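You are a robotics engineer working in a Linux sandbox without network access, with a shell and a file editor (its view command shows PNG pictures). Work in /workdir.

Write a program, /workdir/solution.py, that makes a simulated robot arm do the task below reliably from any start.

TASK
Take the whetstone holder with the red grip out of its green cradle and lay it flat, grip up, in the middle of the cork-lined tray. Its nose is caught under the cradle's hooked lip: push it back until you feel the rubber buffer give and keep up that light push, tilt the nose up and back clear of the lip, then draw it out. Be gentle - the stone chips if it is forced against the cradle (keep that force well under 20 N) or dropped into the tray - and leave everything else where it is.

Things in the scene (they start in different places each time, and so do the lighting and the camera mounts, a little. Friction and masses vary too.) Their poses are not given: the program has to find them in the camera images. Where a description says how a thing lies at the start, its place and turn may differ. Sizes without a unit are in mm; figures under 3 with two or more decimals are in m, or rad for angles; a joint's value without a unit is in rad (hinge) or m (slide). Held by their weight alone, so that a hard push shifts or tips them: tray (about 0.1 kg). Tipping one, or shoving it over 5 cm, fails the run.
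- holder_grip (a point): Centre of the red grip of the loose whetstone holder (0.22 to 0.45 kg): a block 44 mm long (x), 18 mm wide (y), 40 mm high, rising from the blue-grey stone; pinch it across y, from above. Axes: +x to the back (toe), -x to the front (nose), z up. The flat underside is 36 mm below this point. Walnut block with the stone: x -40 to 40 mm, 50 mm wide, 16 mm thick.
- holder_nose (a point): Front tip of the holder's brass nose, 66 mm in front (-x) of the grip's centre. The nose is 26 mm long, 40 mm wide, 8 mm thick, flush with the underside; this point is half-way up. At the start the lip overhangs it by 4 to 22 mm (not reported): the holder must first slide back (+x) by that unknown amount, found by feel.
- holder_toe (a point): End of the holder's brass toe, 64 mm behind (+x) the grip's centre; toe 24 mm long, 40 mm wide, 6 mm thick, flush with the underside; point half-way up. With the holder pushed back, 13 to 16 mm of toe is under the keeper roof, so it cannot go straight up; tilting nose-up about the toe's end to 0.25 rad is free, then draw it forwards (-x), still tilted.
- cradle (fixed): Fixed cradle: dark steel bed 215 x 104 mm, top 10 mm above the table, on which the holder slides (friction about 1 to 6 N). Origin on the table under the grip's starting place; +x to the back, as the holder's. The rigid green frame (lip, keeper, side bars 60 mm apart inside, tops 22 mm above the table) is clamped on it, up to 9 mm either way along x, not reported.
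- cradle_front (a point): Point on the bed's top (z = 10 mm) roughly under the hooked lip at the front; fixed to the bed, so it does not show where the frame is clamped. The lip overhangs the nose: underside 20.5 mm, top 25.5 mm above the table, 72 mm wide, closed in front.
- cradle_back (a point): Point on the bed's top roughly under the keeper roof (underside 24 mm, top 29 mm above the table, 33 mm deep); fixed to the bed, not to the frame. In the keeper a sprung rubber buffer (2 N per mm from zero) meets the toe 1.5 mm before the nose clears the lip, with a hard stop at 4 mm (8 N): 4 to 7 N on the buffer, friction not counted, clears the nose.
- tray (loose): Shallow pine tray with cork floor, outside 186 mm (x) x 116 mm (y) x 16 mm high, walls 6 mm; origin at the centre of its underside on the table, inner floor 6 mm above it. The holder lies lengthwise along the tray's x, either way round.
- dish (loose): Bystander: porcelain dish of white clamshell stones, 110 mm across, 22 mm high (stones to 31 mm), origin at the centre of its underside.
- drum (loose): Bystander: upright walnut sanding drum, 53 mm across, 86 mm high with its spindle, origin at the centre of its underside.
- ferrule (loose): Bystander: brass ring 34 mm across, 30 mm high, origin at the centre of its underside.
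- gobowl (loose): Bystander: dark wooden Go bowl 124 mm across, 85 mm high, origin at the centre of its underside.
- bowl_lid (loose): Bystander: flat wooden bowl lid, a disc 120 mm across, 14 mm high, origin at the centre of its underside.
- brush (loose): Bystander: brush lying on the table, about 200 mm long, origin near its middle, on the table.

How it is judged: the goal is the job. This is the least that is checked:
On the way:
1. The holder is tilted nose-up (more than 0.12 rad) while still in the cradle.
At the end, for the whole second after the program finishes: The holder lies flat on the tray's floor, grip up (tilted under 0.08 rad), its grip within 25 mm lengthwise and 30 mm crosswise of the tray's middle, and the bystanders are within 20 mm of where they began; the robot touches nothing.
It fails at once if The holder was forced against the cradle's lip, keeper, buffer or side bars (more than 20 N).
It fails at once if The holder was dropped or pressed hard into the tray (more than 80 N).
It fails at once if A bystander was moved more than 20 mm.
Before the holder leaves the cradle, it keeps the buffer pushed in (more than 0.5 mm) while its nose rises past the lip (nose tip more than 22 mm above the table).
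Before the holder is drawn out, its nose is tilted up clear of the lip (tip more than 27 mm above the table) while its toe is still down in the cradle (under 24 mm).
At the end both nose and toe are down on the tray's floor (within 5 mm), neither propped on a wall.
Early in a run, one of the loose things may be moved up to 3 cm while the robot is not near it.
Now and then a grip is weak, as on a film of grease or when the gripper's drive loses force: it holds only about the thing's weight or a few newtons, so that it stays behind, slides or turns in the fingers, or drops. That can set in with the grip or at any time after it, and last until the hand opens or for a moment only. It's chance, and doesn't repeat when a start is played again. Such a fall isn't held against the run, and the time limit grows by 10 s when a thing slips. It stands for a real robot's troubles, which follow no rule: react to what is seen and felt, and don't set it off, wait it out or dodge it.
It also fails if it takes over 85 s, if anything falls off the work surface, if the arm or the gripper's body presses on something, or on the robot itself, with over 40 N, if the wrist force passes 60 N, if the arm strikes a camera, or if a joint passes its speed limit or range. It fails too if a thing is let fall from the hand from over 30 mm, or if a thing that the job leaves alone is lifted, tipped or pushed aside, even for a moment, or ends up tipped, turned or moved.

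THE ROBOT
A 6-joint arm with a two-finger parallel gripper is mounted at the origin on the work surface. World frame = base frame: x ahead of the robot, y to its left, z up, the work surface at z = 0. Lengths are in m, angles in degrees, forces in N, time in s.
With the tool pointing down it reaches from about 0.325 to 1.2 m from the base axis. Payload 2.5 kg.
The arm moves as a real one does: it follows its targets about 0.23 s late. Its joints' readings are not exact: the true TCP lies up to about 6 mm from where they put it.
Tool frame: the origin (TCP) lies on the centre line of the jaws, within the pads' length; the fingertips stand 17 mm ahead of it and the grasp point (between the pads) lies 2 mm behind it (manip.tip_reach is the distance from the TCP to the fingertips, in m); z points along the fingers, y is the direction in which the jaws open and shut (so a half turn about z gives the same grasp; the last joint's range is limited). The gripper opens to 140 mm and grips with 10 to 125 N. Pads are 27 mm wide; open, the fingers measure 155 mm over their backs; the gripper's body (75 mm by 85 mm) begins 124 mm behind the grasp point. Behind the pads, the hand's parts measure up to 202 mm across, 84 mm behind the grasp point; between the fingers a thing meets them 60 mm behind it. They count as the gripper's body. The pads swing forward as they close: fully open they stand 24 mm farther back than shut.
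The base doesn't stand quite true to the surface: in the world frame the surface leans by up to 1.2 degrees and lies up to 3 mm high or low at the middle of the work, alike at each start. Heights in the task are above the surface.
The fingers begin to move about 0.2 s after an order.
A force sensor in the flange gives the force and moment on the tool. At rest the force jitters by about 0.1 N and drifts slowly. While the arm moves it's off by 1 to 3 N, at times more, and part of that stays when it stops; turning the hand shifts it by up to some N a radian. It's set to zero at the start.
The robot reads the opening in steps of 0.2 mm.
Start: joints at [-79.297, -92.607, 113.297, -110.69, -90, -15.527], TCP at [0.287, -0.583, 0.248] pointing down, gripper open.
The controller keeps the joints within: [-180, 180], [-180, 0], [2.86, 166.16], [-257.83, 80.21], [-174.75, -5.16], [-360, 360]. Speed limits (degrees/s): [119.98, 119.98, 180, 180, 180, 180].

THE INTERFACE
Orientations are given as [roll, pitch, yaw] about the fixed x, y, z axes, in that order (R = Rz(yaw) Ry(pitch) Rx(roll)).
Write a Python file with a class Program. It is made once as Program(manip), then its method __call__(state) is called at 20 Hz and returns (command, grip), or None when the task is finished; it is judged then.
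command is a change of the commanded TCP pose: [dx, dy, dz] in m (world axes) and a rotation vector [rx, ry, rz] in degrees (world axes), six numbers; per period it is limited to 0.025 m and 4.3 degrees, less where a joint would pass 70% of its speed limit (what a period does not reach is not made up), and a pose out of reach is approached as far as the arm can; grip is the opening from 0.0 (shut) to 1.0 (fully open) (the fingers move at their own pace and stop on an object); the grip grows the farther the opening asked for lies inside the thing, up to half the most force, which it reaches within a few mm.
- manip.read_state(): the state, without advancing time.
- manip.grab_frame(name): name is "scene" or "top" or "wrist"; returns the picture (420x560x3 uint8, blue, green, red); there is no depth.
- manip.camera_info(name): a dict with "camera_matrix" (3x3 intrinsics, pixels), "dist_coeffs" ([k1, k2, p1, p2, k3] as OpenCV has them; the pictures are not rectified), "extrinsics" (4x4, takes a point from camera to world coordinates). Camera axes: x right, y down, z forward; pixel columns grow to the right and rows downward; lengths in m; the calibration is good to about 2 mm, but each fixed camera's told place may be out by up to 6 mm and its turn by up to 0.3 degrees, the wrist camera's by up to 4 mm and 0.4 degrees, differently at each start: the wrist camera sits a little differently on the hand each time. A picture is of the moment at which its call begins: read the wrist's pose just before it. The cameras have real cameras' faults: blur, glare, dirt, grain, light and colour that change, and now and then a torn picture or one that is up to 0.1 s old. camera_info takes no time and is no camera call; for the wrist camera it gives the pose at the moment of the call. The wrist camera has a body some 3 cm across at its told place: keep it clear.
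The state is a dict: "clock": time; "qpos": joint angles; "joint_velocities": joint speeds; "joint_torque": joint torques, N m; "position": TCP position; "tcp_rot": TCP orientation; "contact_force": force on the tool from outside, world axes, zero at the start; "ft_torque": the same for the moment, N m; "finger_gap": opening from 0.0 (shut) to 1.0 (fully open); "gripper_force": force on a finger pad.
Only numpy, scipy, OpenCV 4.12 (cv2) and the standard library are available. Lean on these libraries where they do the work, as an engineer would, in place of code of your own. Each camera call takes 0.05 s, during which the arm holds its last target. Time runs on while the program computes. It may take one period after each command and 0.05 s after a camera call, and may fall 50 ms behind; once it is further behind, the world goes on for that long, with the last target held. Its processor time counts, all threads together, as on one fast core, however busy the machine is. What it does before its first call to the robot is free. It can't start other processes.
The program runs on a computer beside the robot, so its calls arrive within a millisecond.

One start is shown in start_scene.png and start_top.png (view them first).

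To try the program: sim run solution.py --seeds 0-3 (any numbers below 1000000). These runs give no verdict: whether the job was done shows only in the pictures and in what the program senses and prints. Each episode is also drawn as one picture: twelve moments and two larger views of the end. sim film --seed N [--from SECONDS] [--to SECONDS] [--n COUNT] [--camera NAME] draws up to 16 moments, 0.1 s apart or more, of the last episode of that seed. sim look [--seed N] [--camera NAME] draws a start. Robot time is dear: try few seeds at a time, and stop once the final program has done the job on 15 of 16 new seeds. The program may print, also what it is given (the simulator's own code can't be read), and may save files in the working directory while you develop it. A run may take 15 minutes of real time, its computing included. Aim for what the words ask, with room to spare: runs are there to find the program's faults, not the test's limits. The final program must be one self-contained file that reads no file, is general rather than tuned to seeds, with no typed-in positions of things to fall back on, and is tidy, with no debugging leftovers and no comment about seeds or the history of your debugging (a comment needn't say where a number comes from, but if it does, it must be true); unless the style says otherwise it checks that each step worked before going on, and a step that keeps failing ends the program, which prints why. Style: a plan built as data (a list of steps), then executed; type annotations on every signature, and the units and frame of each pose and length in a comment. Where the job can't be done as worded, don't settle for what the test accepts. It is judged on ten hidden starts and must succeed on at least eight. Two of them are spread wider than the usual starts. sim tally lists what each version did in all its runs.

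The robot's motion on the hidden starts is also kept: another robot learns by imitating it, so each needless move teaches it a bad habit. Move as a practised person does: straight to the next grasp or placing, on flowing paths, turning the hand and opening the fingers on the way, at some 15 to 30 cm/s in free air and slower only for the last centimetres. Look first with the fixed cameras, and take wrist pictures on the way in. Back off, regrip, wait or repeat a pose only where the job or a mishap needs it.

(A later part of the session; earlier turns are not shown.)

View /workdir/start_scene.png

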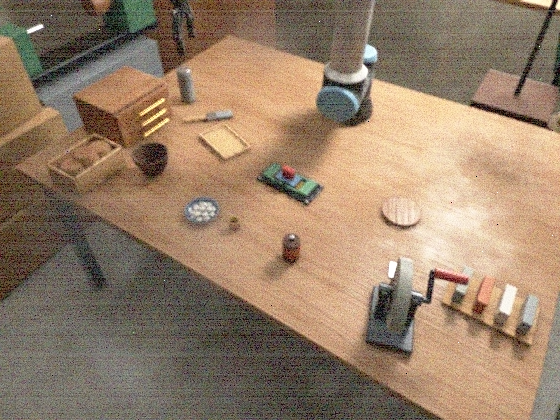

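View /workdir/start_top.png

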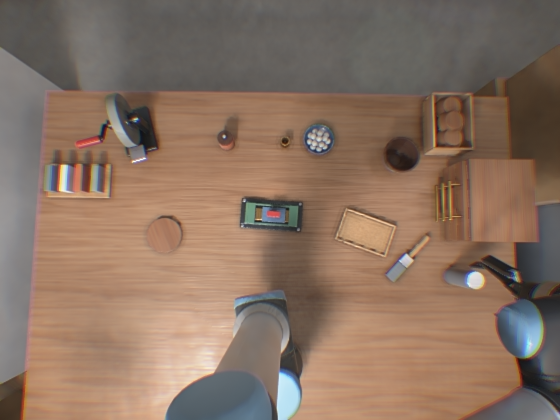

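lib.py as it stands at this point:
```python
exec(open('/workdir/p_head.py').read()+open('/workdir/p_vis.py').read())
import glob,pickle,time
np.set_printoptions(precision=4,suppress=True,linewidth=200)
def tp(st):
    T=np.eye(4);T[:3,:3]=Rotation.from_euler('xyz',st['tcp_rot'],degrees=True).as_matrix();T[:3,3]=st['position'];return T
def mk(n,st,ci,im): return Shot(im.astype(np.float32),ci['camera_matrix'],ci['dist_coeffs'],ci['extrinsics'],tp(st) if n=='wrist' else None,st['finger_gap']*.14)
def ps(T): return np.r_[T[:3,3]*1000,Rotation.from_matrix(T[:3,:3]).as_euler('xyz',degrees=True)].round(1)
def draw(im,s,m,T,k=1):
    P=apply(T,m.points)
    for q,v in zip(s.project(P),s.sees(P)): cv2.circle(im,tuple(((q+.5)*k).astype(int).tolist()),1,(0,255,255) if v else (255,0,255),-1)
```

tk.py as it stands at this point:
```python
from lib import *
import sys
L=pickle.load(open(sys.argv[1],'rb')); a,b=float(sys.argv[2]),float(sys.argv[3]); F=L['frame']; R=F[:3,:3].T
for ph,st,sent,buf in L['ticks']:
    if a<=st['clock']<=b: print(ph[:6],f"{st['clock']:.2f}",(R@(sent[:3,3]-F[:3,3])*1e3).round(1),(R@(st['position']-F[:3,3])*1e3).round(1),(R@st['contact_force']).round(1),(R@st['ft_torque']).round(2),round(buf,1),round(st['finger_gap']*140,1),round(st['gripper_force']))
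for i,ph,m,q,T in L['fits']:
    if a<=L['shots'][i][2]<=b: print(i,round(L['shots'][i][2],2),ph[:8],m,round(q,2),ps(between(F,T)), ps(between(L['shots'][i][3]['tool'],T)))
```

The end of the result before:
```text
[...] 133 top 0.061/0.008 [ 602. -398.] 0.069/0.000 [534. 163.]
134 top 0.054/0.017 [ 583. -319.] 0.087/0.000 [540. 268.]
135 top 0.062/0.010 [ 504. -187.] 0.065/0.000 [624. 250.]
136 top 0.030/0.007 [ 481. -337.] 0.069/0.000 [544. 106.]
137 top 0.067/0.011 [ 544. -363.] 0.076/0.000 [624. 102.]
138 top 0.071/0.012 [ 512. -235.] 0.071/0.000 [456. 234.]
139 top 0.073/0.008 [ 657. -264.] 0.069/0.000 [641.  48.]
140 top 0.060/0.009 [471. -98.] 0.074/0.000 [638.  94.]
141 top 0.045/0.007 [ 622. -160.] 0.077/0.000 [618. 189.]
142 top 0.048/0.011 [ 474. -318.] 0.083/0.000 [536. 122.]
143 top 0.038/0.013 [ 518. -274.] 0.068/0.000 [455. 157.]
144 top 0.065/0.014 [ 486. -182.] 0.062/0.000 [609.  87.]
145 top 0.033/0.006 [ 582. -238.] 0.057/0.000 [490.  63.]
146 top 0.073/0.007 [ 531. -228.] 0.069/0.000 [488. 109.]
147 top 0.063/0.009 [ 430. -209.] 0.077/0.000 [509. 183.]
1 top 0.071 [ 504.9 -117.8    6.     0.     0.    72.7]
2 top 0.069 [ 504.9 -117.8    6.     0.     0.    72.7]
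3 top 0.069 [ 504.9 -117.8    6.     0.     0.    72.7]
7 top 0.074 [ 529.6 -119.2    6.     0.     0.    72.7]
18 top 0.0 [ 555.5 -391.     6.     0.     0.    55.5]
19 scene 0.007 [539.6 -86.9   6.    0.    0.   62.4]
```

```bash
cd /workdir; cat > t9.py <<'E'
from lib import *
D=pickle.load(open(sorted(glob.glob('d/p_*'))[0],'rb'))
def mkf(wg,clip,sig):
    def f(plan):
        light = np.log(plan[..., 0] + wg*plan[..., 1] + 20)
        lines = np.minimum(cv2.morphologyEx(light, cv2.MORPH_TOPHAT, np.ones((5, 5), np.uint8)), clip)
        lines = cv2.GaussianBlur(lines, (0, 0), sig) - cv2.blur(lines, (9, 9))
        soft = cv2.blur(plan, (3, 3)); lines[soft[..., 2] < 1.03 * soft[..., 0]] = -0.03
        return lines
    return TRAY_PATTERN._replace(boxes=tuple((f,*b[1:]) for b in TRAY_PATTERN.boxes))
for a in [(1,.15,.6),(.3,.15,.6),(0,.15,.6),(.3,.1,.6),(.3,.25,.6)]:
    P=mkf(*a); o=[]
    for k in (101,105,116,118,115,123,134,136,143,145,119,126):
        s=mk('top',D['st'],D['top'][0],cv2.imread(f'looks/top_{k}.png'))
        v,T=search(s,P,WORK_CENTRE,WORK_HALF); im=s.image.copy(); q=s.project(footprint(T,.12,.085)).astype(np.int32)
        m=np.zeros(im.shape[:2],np.uint8); cv2.fillConvexPoly(m,q,1); im[m>0]=cv2.blur(im,(61,61))[m>0]
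        o.append(f"{v*1e3:.0f}/{search(replace(s,image=im),P,WORK_CENTRE,WORK_HALF)[0]*1e3:.0f}")
    print(a,*o)
E
python3 t9.py
```

```text
(1, 0.15, 0.6) 19/7 36/9 14/5 20/8 32/12 63/19 54/17 30/7 38/13 33/6 36/9 33/7
(0.3, 0.15, 0.6) 20/8 38/9 13/6 21/7 31/12 62/18 54/17 29/7 40/12 33/6 36/9 33/7
(0, 0.15, 0.6) 22/9 39/9 12/5 21/7 30/13 61/16 52/18 29/7 42/12 32/7 37/9 33/7
(0.3, 0.1, 0.6) 16/7 30/7 13/5 17/7 20/12 43/13 33/13 23/7 31/11 24/6 28/8 27/6
(0.3, 0.25, 0.6) 23/9 43/11 13/8 24/8 40/12 82/21 86/23 34/10 51/13 41/8 43/10 38/8
```

```bash
cd /workdir; (cat dev.py; echo "WHEN,DELAY,LAST,GAP,MASK='carry',1.55,0.35,19.5,True"; cat inj.py) > i2.py; sim run i2.py --seeds 6; for s in 139 116 125 103 134; do sim run dev.py --seeds $s; done
```

```text
seed 6: ran (21.05 s, 0.15 s of it while the program computed)
  peaks (forces smoothed over 0.04 s; joint_speed as a share of its limit): {'wrist_N': 11.15, 'joint_speed': 0.28}
  printed:
        3.8 come down  F 2.7 inframe [48.9, -1.0, -0.0, -1.0, 0.0, -0.3] buf 0.1
        5.3 grip       F 4.5 inframe [48.9, -1.1, -0.1, -1.0, 0.0, -0.1] buf 0.3
        6.2 push back  F 5.9 inframe [66.4, 0.7, 0.6, -1.0, 0.1, -0.0] buf 5.0
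        7.8 tilt the n F 8.6 inframe [67.4, 0.7, 13.7, -0.9, 11.9, 0.0] buf 5.3
        9.2 draw out   F 9.1 inframe [53.6, 0.6, 17.7, -1.0, 12.6, 0.0] buf -2.2
        9.9 carry to t F 3.9 z 0.050
       11.9 set down   F 2.8 intray [21.8, 4.6, 43.4, -0.0, 0.0, 1.5]
    12.2 s, set down: the holder slipped out of the fingers
       12.2 open the f F 3.7 
       12.5 find the h F 2.5 inframe [-254.2, 7.0, 0.1, -1.6, -8.0, -1.5] buf 0.1
       13.6 come down  F 1.8 inframe [-253.0, 7.1, -0.2, -1.8, -8.1, -1.7] buf 0.8
       15.2 grip       F 5.2 inframe [-253.7, 7.3, -0.4, -1.8, -8.1, -1.7] buf -0.4
       15.9 carry to t F 7.7 z 0.044
       16.9 set down   F15.0 intray [-0.1, -0.3, 1.9, -0.0, 0.0, 0.0]
       18.5 let go     F14.3 
       18.8 withdraw a F 2.7 intray [1.8, -0.5, 1.5, -1.5, -1.6, -0.4]
    The holder lies flat in the middle of the tray.
    /workdir/d/c_23205619.pkl minfit {'F': 0.88, 'H': 0.54, 'T': 1.0, 'S': 0.27, 'P': 1.0}
seed 6 drawn, picture: /workdir/pics/film_16_6.png
1 run
seed 139: ran (27.41 s, 0.16 s of it while the program computed)
  peaks (forces smoothed over 0.04 s; joint_speed as a share of its limit): {'wrist_N': 8.41, 'joint_speed': 0.33}
  printed:
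        3.2 come down  F 3.2 inframe [45.3, -0.7, 0.1, -0.0, 0.0, -0.0] buf -0.1
        4.8 grip       F 5.9 inframe [45.6, -0.9, 0.0, -0.0, 0.0, 0.1] buf 0.9
        5.6 push back  F 7.5 inframe [66.1, 0.6, 0.7, 0.1, 0.1, -0.0] buf 4.7
    9.0 s, push back on the buffer: the push did not settle on the buffer
        9.0 open the f F 5.7 
        9.3 find the h F 0.9 inframe [63.4, 0.9, -0.8, -0.5, -1.6, -0.7] buf 0.0
        9.5 come down  F 1.4 inframe [62.4, 0.8, -0.3, -0.5, 0.0, -0.5] buf 0.0
       10.8 grip       F 3.7 inframe [62.6, 0.8, -0.4, -0.5, 0.0, -0.6] buf 0.4
       11.6 push back  F 5.7 inframe [66.0, 0.6, 0.3, -0.4, 0.1, -0.0] buf 4.9
    14.7 s, push back on the buffer: the push did not settle on the buffer
       14.7 open the f F 5.6 
       15.0 find the h F 0.7 inframe [63.4, 0.9, -0.6, -0.6, -2.0, -0.6] buf -0.1
       15.2 come down  F 1.0 inframe [62.3, 1.0, -0.2, -0.4, 0.0, -0.3] buf -0.0
       16.5 grip       F 3.4 inframe [62.6, 0.9, -0.4, -0.4, 0.0, -0.4] buf 0.3
       17.3 push back  F 7.2 inframe [65.9, 0.6, 0.3, -0.3, 0.1, -0.0] buf 4.8
    20.4 s, push back on the buffer: the push did not settle on the buffer
       20.4 open the f F 7.0 
       20.7 find the h F 1.4 inframe [63.4, 1.3, -0.7, -0.4, -1.9, -0.5] buf 0.0
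       20.9 come down  F 1.6 inframe [62.3, 1.1, -0.2, -0.5, 0.0, -0.3] buf 0.0
       22.2 grip       F 3.9 inframe [62.5, 1.1, -0.4, -0.5, 0.0, -0.5] buf 0.3
       23.0 push back  F 6.6 inframe [65.9, 0.6, 0.3, -0.4, 0.1, -0.0] buf 4.8
    26.1 s, push back on the buffer: the push did not settle on the buffer
    Giving up: 'push back on the buffer' failed 4 times.
    /workdir/d/c_23283185.pkl minfit {'F': 0.9, 'H': 0.72, 'T': 0, 'S': 0.96, 'P': 1.0}
seed 139 drawn, picture: /workdir/pics/film_17_139.png
1 run
seed 116: ran (15.67 s, 0.17 s of it while the program computed)
  peaks (forces smoothed over 0.04 s; joint_speed as a share of its limit): {'wrist_N': 10.72, 'joint_speed': 0.33}
  printed:
        3.0 come down  F 2.4 inframe [56.1, -0.5, 0.0, -1.0, 0.0, -0.0] buf -0.1
        4.6 grip       F 5.6 inframe [56.0, -0.8, 0.2, -1.0, 0.0, -0.3] buf -0.3
        5.4 push back  F 6.1 inframe [67.0, 0.7, 1.0, -1.0, 0.0, -0.0] buf 5.0
        6.7 tilt the n F 7.7 inframe [68.3, 0.7, 14.2, -0.9, 11.9, -0.0] buf 5.5
        8.1 draw out   F 7.1 inframe [54.1, 0.8, 18.0, -0.9, 12.6, 0.0] buf -2.3
        8.7 carry to t F 4.1 z 0.108
       11.0 set down   F14.1 intray [0.1, 0.1, 0.6, -0.0, 0.0, -180.0]
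       13.1 let go     F14.7 
       13.4 withdraw a F 2.1 intray [-0.0, 0.1, -0.4, -1.3, 0.2, 179.9]
    The holder lies flat in the middle of the tray.
    /workdir/d/c_23327603.pkl minfit {'F': 0.98, 'H': 1.0, 'T': 1.0, 'S': 0.96, 'P': 1.0}
seed 116 drawn, picture: /workdir/pics/film_18_116.png
1 run
seed 125: ran (15.01 s, 0.16 s of it while the program computed)
  peaks (forces smoothed over 0.04 s; joint_speed as a share of its limit): {'wrist_N': 9.78, 'joint_speed': 0.33}
  printed:
        3.2 come down  F 2.4 inframe [55.3, 0.0, 0.0, -0.8, 0.0, -0.1] buf 0.1
        4.8 grip       F 4.2 inframe [55.3, -0.3, 0.1, -0.8, -0.0, -0.3] buf 0.3
        5.6 push back  F 5.6 inframe [66.2, 0.5, 0.9, -0.7, 0.1, -0.0] buf 5.0
        7.1 tilt the n F 7.5 inframe [67.2, 0.5, 14.0, -0.7, 11.9, -0.0] buf 5.6
        8.5 draw out   F 7.1 inframe [53.5, 0.4, 18.0, -0.7, 12.6, 0.0] buf -1.9
        9.1 carry to t F 3.3 z 0.050
       10.7 set down   F11.0 intray [-0.1, -0.2, 0.2, -0.0, 0.0, -0.0]
       12.5 let go     F13.4 
       12.7 withdraw a F 2.1 intray [0.9, -0.8, -0.1, -1.6, -0.9, 0.2]
    The holder lies flat in the middle of the tray.
    /workdir/d/c_23368669.pkl minfit {'F': 0.98, 'H': 0.88, 'T': 1.0, 'S': 1.0, 'P': 0.97}
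seed 125 drawn, picture: /workdir/pics/film_19_125.png
1 run
seed 103: ran (15.0 s, 0.15 s of it while the program computed)
  peaks (forces smoothed over 0.04 s; joint_speed as a share of its limit): {'wrist_N': 25.88, 'joint_speed': 0.25}
  printed:
        3.1 come down  F 1.9 inframe [49.1, -0.4, -0.1, -1.5, 0.0, -0.2] buf 0.0
        4.7 grip       F 5.0 inframe [48.5, -0.2, 0.0, -1.5, 0.0, -0.4] buf -0.7
        5.5 push back  F 6.7 inframe [66.6, 0.6, 0.9, -1.5, 0.0, -0.0] buf 5.2
        7.0 tilt the n F 8.3 inframe [68.0, 0.6, 14.0, -1.5, 11.9, -0.0] buf 5.1
        8.3 draw out   F 8.3 inframe [54.1, 0.7, 17.7, -1.5, 12.5, 0.0] buf -2.3
        9.0 carry to t F 4.1 z 0.108
       10.7 set down   F29.5 intray [-0.3, -0.6, 3.8, -0.0, 0.0, -0.0]
       12.4 let go     F31.2 
       12.7 withdraw a F 2.6 intray [0.5, 0.0, -0.0, -1.5, -0.9, 0.0]
    The holder lies flat in the middle of the tray.
    /workdir/d/c_23410708.pkl minfit {'F': 0.99, 'H': 1.0, 'T': 1.0, 'S': 1.0, 'P': 0.95}
seed 103 drawn, picture: /workdir/pics/film_20_103.png
1 run
seed 134: ran (20.5 s, 0.15 s of it while the program computed)
  peaks (forces smoothed over 0.04 s; joint_speed as a share of its limit): {'wrist_N': 10.85, 'joint_speed': 0.31}
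  printed:
        3.8 come down  F 2.3 inframe [58.2, 0.0, 0.1, -0.9, -0.0, -0.2] buf 0.0
        5.3 grip       F 4.4 inframe [57.8, 0.1, 0.3, -0.9, -0.0, -0.4] buf -0.1
        6.2 push back  F 4.5 inframe [68.7, 0.3, 1.4, -0.8, -0.0, -0.0] buf 2.3
    7.6 s, push back on the buffer: no buffer was felt where it should be
        7.6 open the f F 2.8 
        7.8 find the h F 1.3 inframe [63.8, 0.1, 1.6, -1.1, 0.3, -0.2] buf 0.0
        8.1 come down  F 1.4 inframe [64.1, 0.3, 0.2, -1.0, -0.0, 0.0] buf 0.0
        9.4 grip       F 3.5 inframe [63.7, 0.5, 0.3, -1.0, -0.0, -0.1] buf -0.1
       10.2 push back  F 5.8 inframe [66.6, 0.5, 1.4, -1.0, -0.0, -0.0] buf 5.2
       11.2 tilt the n F 7.7 inframe [67.9, 0.5, 14.5, -1.0, 11.9, -0.0] buf 5.0
       12.7 draw out   F 7.5 inframe [54.0, 0.5, 18.3, -1.0, 12.6, 0.0] buf -2.0
       13.3 carry to t F 3.5 z 0.050
       15.9 set down   F10.5 intray [-0.2, -0.2, -1.4, -0.0, 0.0, 0.0]
       17.9 let go     F13.1 
       18.2 withdraw a F 2.1 intray [-0.0, -1.2, 0.9, -1.4, -0.8, -0.2]
    The holder lies flat in the middle of the tray.
    /workdir/d/c_23478356.pkl minfit {'F': 0.98, 'H': 0.9, 'T': 1.0, 'S': 1.0, 'P': 1.0}
seed 134 drawn, picture: /workdir/pics/film_21_134.png
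1 run
```

```bash
cd /workdir; python3 tk.py d/c_23283185.pkl 5.3 9 | awk 'NR<45||NR%6==0'; python3 tk.py d/c_23410708.pkl 10.7 12.6;  python3 tk.py d/c_23478356.pkl 6.6 7.7
```

```text
grip 5.31 [45.4 -0.7 40.1] [45.4 -0.6 40.2] [ 1.9 -4.3 -0.2] [-0.08 -0.02 -0.04] -0.1 21.6 0
grip 5.36 [45.4 -0.7 40.1] [45.4 -0.7 40.2] [ 2.  -5.2  0.3] [-0.31  0.01 -0.05] 0.0 20.1 0
grip 5.41 [45.4 -0.7 40.1] [45.4 -0.7 40.2] [ 1.7 -3.6  0.2] [-0.06 -0.05 -0.04] -0.0 18.5 0
grip 5.51 [45.4 -0.7 40.1] [45.5 -0.8 40.4] [ 1.1 -2.2  5.5] [ 0.34  0.32 -0.06] 1.0 16.8 35
push b 5.56 [45.4 -0.6 40.1] [45.6 -0.9 40.4] [ 1.3 -1.9  5.4] [ 0.36  0.29 -0.05] 0.9 16.0 61
push b 5.66 [45.4 -0.5 40.3] [45.6 -0.9 40.4] [ 1.2 -2.   7.2] [ 0.43  0.31 -0.04] 1.0 16.0 61
push b 5.71 [45.4 -0.2 40.8] [45.6 -0.9 40.4] [ 1.4 -1.6  6.7] [ 0.41  0.29 -0.05] 0.9 16.0 61
push b 5.76 [45.4  0.  41.2] [45.6 -0.9 40.4] [ 1.4 -2.4  5.6] [ 0.18  0.12 -0.02] 0.4 16.0 61
push b 5.81 [45.7  0.2 41.4] [45.6 -0.9 40.5] [ 3.2 -4.7  1.5] [-0.49 -0.29  0.02] -0.7 16.0 61
push b 5.86 [46.4  0.2 41.5] [45.5 -0.7 40.5] [ 3.  -5.4 -0.1] [-0.47 -0.17 -0.02] -0.4 16.0 61
push b 5.91 [47.6  0.2 41.5] [45.4 -0.4 40.6] [ 2.6 -5.  -2.3] [-0.27 -0.11 -0.03] -0.2 16.0 61
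push b 5.96 [49.3  0.2 41.5] [45.4 -0.1 40.6] [ 2.1 -4.  -3.7] [-0.07 -0.07 -0.02] -0.1 16.0 61
push b 6.01 [51.5  0.2 41.5] [45.5  0.2 40.7] [ 1.8 -3.9 -4.2] [-0.06 -0.05 -0.03] -0.0 16.0 61
push b 6.06 [54.1  0.2 41.5] [45.9  0.3 40.8] [ 2.1 -4.  -4.7] [-0.07 -0.02 -0.03] 0.0 16.0 61
push b 6.11 [56.7  0.2 41.5] [46.7  0.4 40.9] [ 0.9 -3.8 -5. ] [-0.06 -0.   -0.05] 0.1 16.0 61
push b 6.16 [59.2  0.2 41.5] [47.9  0.4 41. ] [ 1.2 -3.5 -4.7] [-0.06  0.01 -0.03] 0.1 16.0 61
push b 6.21 [61.3  0.2 41.5] [49.5  0.4 41. ] [ 2.6 -4.2 -4.3] [-0.09 -0.04 -0.05] -0.0 16.0 61
push b 6.26 [62.9  0.2 41.5] [51.3  0.5 41.1] [ 2.4 -4.5 -4. ] [-0.08 -0.05 -0.03] -0.0 16.0 61
push b 6.31 [64.   0.2 41.5] [53.4  0.5 41.1] [ 2.  -4.  -4.2] [-0.08 -0.06 -0.02] -0.1 16.0 61
push b 6.36 [64.5  0.2 41.5] [55.5  0.5 41.1] [ 3.1 -4.2 -4.1] [-0.06 -0.09 -0.03] -0.2 16.0 61
push b 6.41 [64.7  0.2 41.5] [57.5  0.5 41.1] [ 2.  -4.9 -4.1] [-0.08 -0.11 -0.03] -0.2 16.0 61
push b 6.46 [64.7  0.2 41.5] [59.3  0.5 41.1] [ 2.2 -4.7 -4.7] [-0.09 -0.11 -0.05] -0.2 16.0 61
push b 6.51 [64.7  0.2 41.5] [60.8  0.5 41.1] [ 2.3 -4.2 -4.9] [-0.06 -0.13 -0.03] -0.3 16.0 61
push b 6.56 [65.1  0.2 41.5] [62.   0.5 41.1] [ 2.1 -4.9 -4.5] [-0.07 -0.13 -0.04] -0.3 16.0 61
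push b 6.61 [65.7  0.2 41.5] [62.8  0.5 41.1] [ 1.4 -5.2 -4.5] [-0.09 -0.09 -0.05] -0.2 16.0 61
push b 6.66 [66.3  0.2 41.5] [63.4  0.5 41.1] [ 0.9 -5.  -4.4] [-0.09 -0.08 -0.07] -0.1 16.0 61
push b 6.71 [66.5  0.2 41.5] [63.9  0.5 41.1] [ 0.7 -4.5 -4.8] [-0.08  0.16 -0.06] 0.5 16.0 61
push b 6.76 [66.6  0.2 41.5] [64.3  0.5 41.1] [-0.4 -4.5 -4.2] [-0.07  0.44 -0.08] 1.3 16.0 61
push b 6.81 [66.6  0.2 41.5] [64.7  0.5 41.1] [-0.8 -4.1 -3.4] [-0.06  0.69 -0.05] 2.0 16.0 61
push b 6.86 [66.7  0.2 41.5] [65.1  0.5 41.1] [-1.9 -4.2 -3.2] [-0.01  0.93 -0.06] 2.7 16.0 61
push b 6.91 [66.6  0.2 41.5] [65.4  0.5 41.1] [-2.9 -4.  -2.8] [ 0.05  1.16 -0.05] 3.3 16.0 61
push b 6.96 [66.6  0.2 41.5] [65.6  0.5 41.1] [-2.6 -3.5 -2. ] [ 0.07  1.33 -0.05] 3.8 16.0 61
push b 7.01 [66.6  0.2 41.5] [65.8  0.5 41.1] [-2.4 -3.7 -1.7] [ 0.11  1.46 -0.04] 4.1 16.0 61
push b 7.06 [66.6  0.2 41.5] [65.9  0.5 41.1] [-2.6 -3.8 -1.5] [ 0.13  1.54 -0.03] 4.4 16.0 61
push b 7.11 [66.6  0.2 41.5] [66.   0.5 41.1] [-2.7 -3.9 -1.8] [ 0.15  1.6  -0.03] 4.6 16.0 61
push b 7.16 [66.7  0.2 41.5] [66.   0.5 41.1] [-2.7 -3.7 -1.3] [ 0.14  1.63 -0.04] 4.6 16.0 61
push b 7.21 [66.7  0.2 41.5] [66.1  0.5 41.1] [-3.3 -3.7 -1.3] [ 0.15  1.65 -0.02] 4.7 16.0 61
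push b 7.26 [66.7  0.2 41.5] [66.1  0.5 41.1] [-3.5 -3.9 -1.1] [ 0.17  1.66 -0.02] 4.7 16.0 61
push b 7.31 [66.6  0.2 41.5] [66.1  0.5 41.1] [-3.  -3.5 -1.2] [ 0.15  1.68 -0.02] 4.8 16.0 61
push b 7.36 [66.7  0.2 41.5] [66.1  0.5 41.1] [-3.2 -3.7 -1.2] [ 0.15  1.69 -0.01] 4.8 16.0 61
push b 7.41 [66.7  0.2 41.5] [66.1  0.5 41.1] [-3.  -3.8 -1.1] [ 0.17  1.69 -0.02] 4.8 16.0 61
push b 7.46 [66.6  0.2 41.5] [66.1  0.5 41.1] [-3.4 -3.3 -1.3] [ 0.16  1.71 -0.02] 4.9 16.0 61
push b 7.51 [66.6  0.2 41.5] [66.1  0.5 41.1] [-3.1 -3.4 -1.3] [ 0.17  1.72 -0.02] 4.9 16.0 61
push b 7.56 [66.6  0.2 41.5] [66.1  0.5 41.1] [-2.7 -3.5 -1.2] [ 0.17  1.71 -0.02] 4.9 16.0 61
push b 7.76 [66.6  0.2 41.5] [66.1  0.5 41.1] [-3.2 -3.3 -1.3] [ 0.15  1.71 -0.02] 4.8 16.0 61
push b 8.06 [66.7  0.2 41.5] [66.1  0.5 41.1] [-3.2 -3.6 -1.6] [ 0.13  1.66 -0.01] 4.7 16.0 61
push b 8.36 [66.7  0.2 41.5] [66.1  0.5 41.1] [-2.6 -3.5 -1.3] [ 0.13  1.68 -0.01] 4.8 16.0 61
push b 8.66 [66.8  0.2 41.5] [66.1  0.5 41.1] [-3.2 -3.3 -1.4] [ 0.11  1.64 -0.02] 4.7 16.0 61
push b 8.96 [66.8  0.2 41.5] [66.2  0.5 41.1] [-2.7 -3.7 -1.6] [ 0.12  1.59 -0.03] 4.5 16.0 61
set do 10.75 [-31.6 197.9 135.6] [-21.2 168.7 136. ] [-1.1  3.9 -5.7] [0.33 0.19 0.04] 0.5 16.0 61
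set do 10.80 [-32.  198.8 134.7] [-23.8 176.1 136. ] [-0.4  4.  -5.8] [0.23 0.14 0.04] 0.3 16.0 61
set do 10.85 [-32.  199.  132.9] [-26.  182.1 136. ] [-2.1  2.1 -4.4] [0.18 0.15 0.07] 0.3 16.0 61
set do 10.90 [-32.  199.  130.2] [-27.6 187.  135.8] [-2.5  2.1 -4.3] [0.16 0.13 0.06] 0.3 16.0 61
set do 10.95 [-32.  199.  126.6] [-29.  190.7 135.4] [-1.8  2.6 -3.8] [0.15 0.11 0.04] 0.3 16.0 61
set do 11.00 [-32. 199. 122.] [-29.9 193.4 134.7] [-1.1  2.5 -4.5] [0.14 0.06 0.01] 0.1 16.0 61
set do 11.05 [-32.  199.  116.6] [-30.6 195.3 133.5] [-2.   1.5 -3.9] [0.08 0.1  0.06] 0.2 16.0 61
set do 11.10 [-32.1 199.  110.6] [-31.1 196.6 131.7] [-2.1  1.8 -3.6] [0.1  0.09 0.07] 0.2 16.0 61
set do 11.15 [-32.1 199.  104.3] [-31.4 197.5 129.1] [-2.2  2.4 -3.6] [0.09 0.07 0.07] 0.1 16.0 61
set do 11.20 [-32.1 199.   98. ] [-31.6 198.  125.7] [-0.5  1.2 -4. ] [0.06 0.06 0.05] 0.1 16.0 61
set do 11.25 [-32.1 199.   91.6] [-31.8 198.4 121.6] [-2.1  2.  -3.5] [0.03 0.05 0.04] 0.1 16.0 61
set do 11.30 [-32.1 199.   85.3] [-31.9 198.6 116.9] [-1.6  1.  -3.7] [0.04 0.03 0.05] 0.0 16.0 61
set do 11.35 [-32.1 199.   79. ] [-31.9 198.8 111.5] [ 0.3  2.3 -5.1] [0.07 0.02 0.05] -0.0 16.0 61
set do 11.40 [-32.1 199.   73.1] [-31.9 198.8 105.9] [-0.3  1.3 -4.3] [0.05 0.05 0.04] 0.1 16.0 61
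set do 11.45 [-32.1 199.   67.7] [-32.  198.9 100.1] [-1.7  1.3 -4.2] [0.02 0.05 0.05] 0.1 16.0 61
set do 11.50 [-32.  199.   63.1] [-32.  198.9  94.1] [-1.7  1.1 -4.9] [0.03 0.05 0.05] 0.1 16.0 61
set do 11.60 [-31.9 199.1  59.3] [-32.  199.   82.3] [-0.9  1.9 -6.2] [-0.03  0.08  0.06] 0.2 16.0 61
set do 11.65 [-31.5 199.2  56. ] [-31.9 199.1  77.5] [-1.5  1.  -5.7] [-0.    0.05  0.07] 0.1 16.0 61
set do 11.70 [-30.9 199.5  52.8] [-31.9 199.1  73.2] [-1.2  2.4 -5.2] [0.05 0.05 0.04] 0.1 16.0 61
set do 11.75 [-30.  199.9  49.6] [-31.8 199.1  69.1] [-1.5  1.5 -4.1] [0.   0.07 0.05] 0.1 16.0 61
set do 11.80 [-29.  200.4  46.2] [-31.7 199.2  65.2] [-2.   2.2 -3.9] [0.05 0.1  0.07] 0.2 16.0 61
set do 11.85 [-28.1 200.9  42.7] [-31.4 199.3  61.5] [-2.3  2.  -4.4] [0.03 0.09 0.06] 0.2 16.0 61
set do 11.90 [-27.2 201.2  39.2] [-31.  199.5  58. ] [-2.1  1.5 -4.8] [0.02 0.08 0.06] 0.2 16.0 61
set do 11.95 [-26.6 201.5  36.1] [-30.5 199.8  54.5] [-2.3  1.1 -5.1] [-0.01  0.09  0.06] 0.2 16.0 61
set do 12.00 [-26.2 201.7  33.7] [-29.8 200.1  51.1] [-2.1  0.8 -4.9] [-0.03  0.05  0.07] 0.1 16.0 61
set do 12.05 [-26.1 201.8  32.1] [-29.  200.4  47.6] [-2.9  1.6 -5.7] [-0.01  0.08  0.07] 0.2 16.0 61
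set do 12.10 [-26.  201.8  31.2] [-28.3 200.8  44.3] [-1.   1.1 -5.3] [0.02 0.03 0.03] 0.0 16.0 61
set do 12.15 [-26.  201.8  30.7] [-27.6 201.1  41.1] [-2.1  1.9 -5.1] [0.04 0.08 0.06] 0.2 16.0 61
set do 12.20 [-26.  201.8  30.5] [-27.  201.4  38.4] [-0.5  1.  -4.1] [0.02 0.02 0.05] 0.0 16.0 61
set do 12.25 [-26.  201.8  30.2] [-26.6 201.6  36.1] [-1.8  1.7 -4.7] [0.03 0.03 0.04] 0.0 16.0 61
set do 12.30 [-26.  201.8  29.8] [-26.3 201.8  34.3] [-1.1  2.  -5.1] [0.03 0.05 0.05] 0.1 16.0 61
set do 12.35 [-26.  201.8  29.4] [-26.  201.9  33. ] [-1.3  2.2 -3.8] [0.02 0.04 0.06] 0.1 16.0 61
set do 12.40 [-26.1 201.9  32.3] [-26.1 201.9  32.1] [ 0.6  5.7 12. ] [ 1.1  -0.84  0.12] -2.4 16.0 63
let go 12.45 [-26.1 201.9  32.3] [-26.6 201.5  31.9] [ 3.7  5.9 25.2] [ 1.32 -1.86  0.13] -5.2 16.0 64
let go 12.50 [-26.1 201.9  32.3] [-26.9 201.2  31.8] [ 4.5  6.8 26.7] [ 1.29 -2.09  0.14] -5.9 16.0 65
let go 12.55 [-26.1 201.9  32.3] [-26.9 201.1  31.9] [ 0.4  2.9 15.1] [ 0.11 -0.85  0.12] -2.4 16.0 63
let go 12.60 [-26.1 201.9  32.3] [-26.8 201.2  32.1] [-1.7 -0.   6. ] [-0.94 -0.01  0.01] -0.1 16.0 62
13 11.5 set down T 1.0 [-26.2 202.5 -12.2  -0.    0.  -27.8] [ -3.5   5.9 106.3 180.    0.  179.8]
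13 11.5 set down S 1.0 [-31.7 199.8  51.9   0.   -0.  -28.1] [   0.1    1.    42.2 -180.     0.  -179.9]
push b 6.60 [63.3  0.5 41.5] [58.7  0.7 40.9] [-0.6 -0.9 -1.8] [0.03 0.03 0.  ] 0.1 16.1 61
push b 6.65 [64.4  0.5 41.5] [59.1  0.7 41. ] [-1.  -0.8 -1.9] [ 0.03  0.05 -0.01] 0.2 16.1 61
push b 6.70 [65.1  0.5 41.5] [59.8  0.7 41.1] [-1.3 -2.4 -2.1] [ 0.01  0.04 -0.02] 0.1 16.1 61
push b 6.75 [65.3  0.5 41.5] [60.8  0.7 41.2] [-1.3 -2.1 -2. ] [ 0.03  0.02 -0.02] 0.1 16.1 61
push b 6.80 [65.4  0.5 41.5] [61.8  0.7 41.2] [-1.1 -2.4 -1.8] [ 0.03 -0.01 -0.01] -0.0 16.1 61
push b 6.85 [66.   0.5 41.5] [62.7  0.7 41.3] [-1.2 -1.8 -1.5] [ 0.03 -0.02 -0.01] -0.0 16.1 61
push b 6.90 [66.6  0.5 41.5] [63.5  0.7 41.3] [-1.1 -2.  -0.9] [ 0.03 -0.04 -0.01] -0.1 16.1 61
push b 6.95 [67.2  0.5 41.5] [64.2  0.7 41.3] [-0.9 -2.5 -1.6] [ 0.02 -0.01 -0.03] 0.0 16.1 61
push b 7.00 [67.6  0.5 41.5] [64.7  0.7 41.3] [-1.4 -1.6 -1.9] [ 0.09  0.34 -0.01] 1.0 16.1 61
push b 7.05 [67.6  0.5 41.5] [65.2  0.7 41.4] [-2.2 -1.2 -2.5] [ 0.16  0.66 -0.03] 1.8 16.1 61
push b 7.10 [67.7  0.5 41.5] [65.7  0.7 41.4] [-3.5 -1.6 -2.3] [ 0.24  0.97 -0.01] 2.7 16.1 61
push b 7.15 [67.7  0.5 41.5] [66.1  0.7 41.4] [-4.  -1.2 -2. ] [0.29 1.23 0.01] 3.4 16.1 61
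push b 7.20 [68.3  0.5 41.5] [66.5  0.6 41.5] [-4.  -0.7 -0.8] [0.35 1.1  0.02] 3.1 16.1 61
push b 7.25 [68.4  0.5 41.5] [66.7  0.6 41.6] [-4.2 -0.3 -0.3] [0.41 1.21 0.04] 3.4 16.1 61
push b 7.30 [69.   0.5 41.5] [67.   0.6 41.6] [-2.1 -1.6 -0.5] [ 0.13  0.79 -0.01] 2.2 16.8 38
push b 7.35 [69.4  0.5 41.5] [67.3  0.5 41.6] [-2.8 -1.5 -0.7] [ 0.14  0.86 -0.01] 2.4 16.8 35
push b 7.40 [69.7  0.5 41.5] [67.6  0.5 41.6] [-3.2 -1.3 -0.9] [ 0.17  0.86 -0.01] 2.4 16.8 34
push b 7.45 [70.   0.5 41.5] [67.9  0.5 41.6] [-3.4 -1.6 -1. ] [0.17 0.86 0.  ] 2.4 16.8 34
push b 7.50 [70.4  0.5 41.5] [68.2  0.5 41.6] [-3.  -1.9 -0.7] [ 0.18  0.83 -0.01] 2.3 16.8 34
push b 7.55 [70.8  0.5 41.5] [68.6  0.5 41.6] [-2.7 -1.2 -0.8] [0.15 0.83 0.01] 2.3 16.8 34
open t 7.60 [70.8  0.5 41.5] [68.9  0.5 41.6] [-2.6 -1.9 -1.1] [0.17 0.83 0.  ] 2.3 16.8 34
open t 7.65 [70.8  0.5 41.5] [69.3  0.5 41.6] [-2.9 -1.3 -0.6] [0.21 0.85 0.01] 2.4 16.8 34
open t 7.70 [70.8  0.5 41.5] [69.6  0.5 41.6] [-2.6 -1.3 -0.5] [0.32 0.93 0.01] 2.6 16.8 34
```

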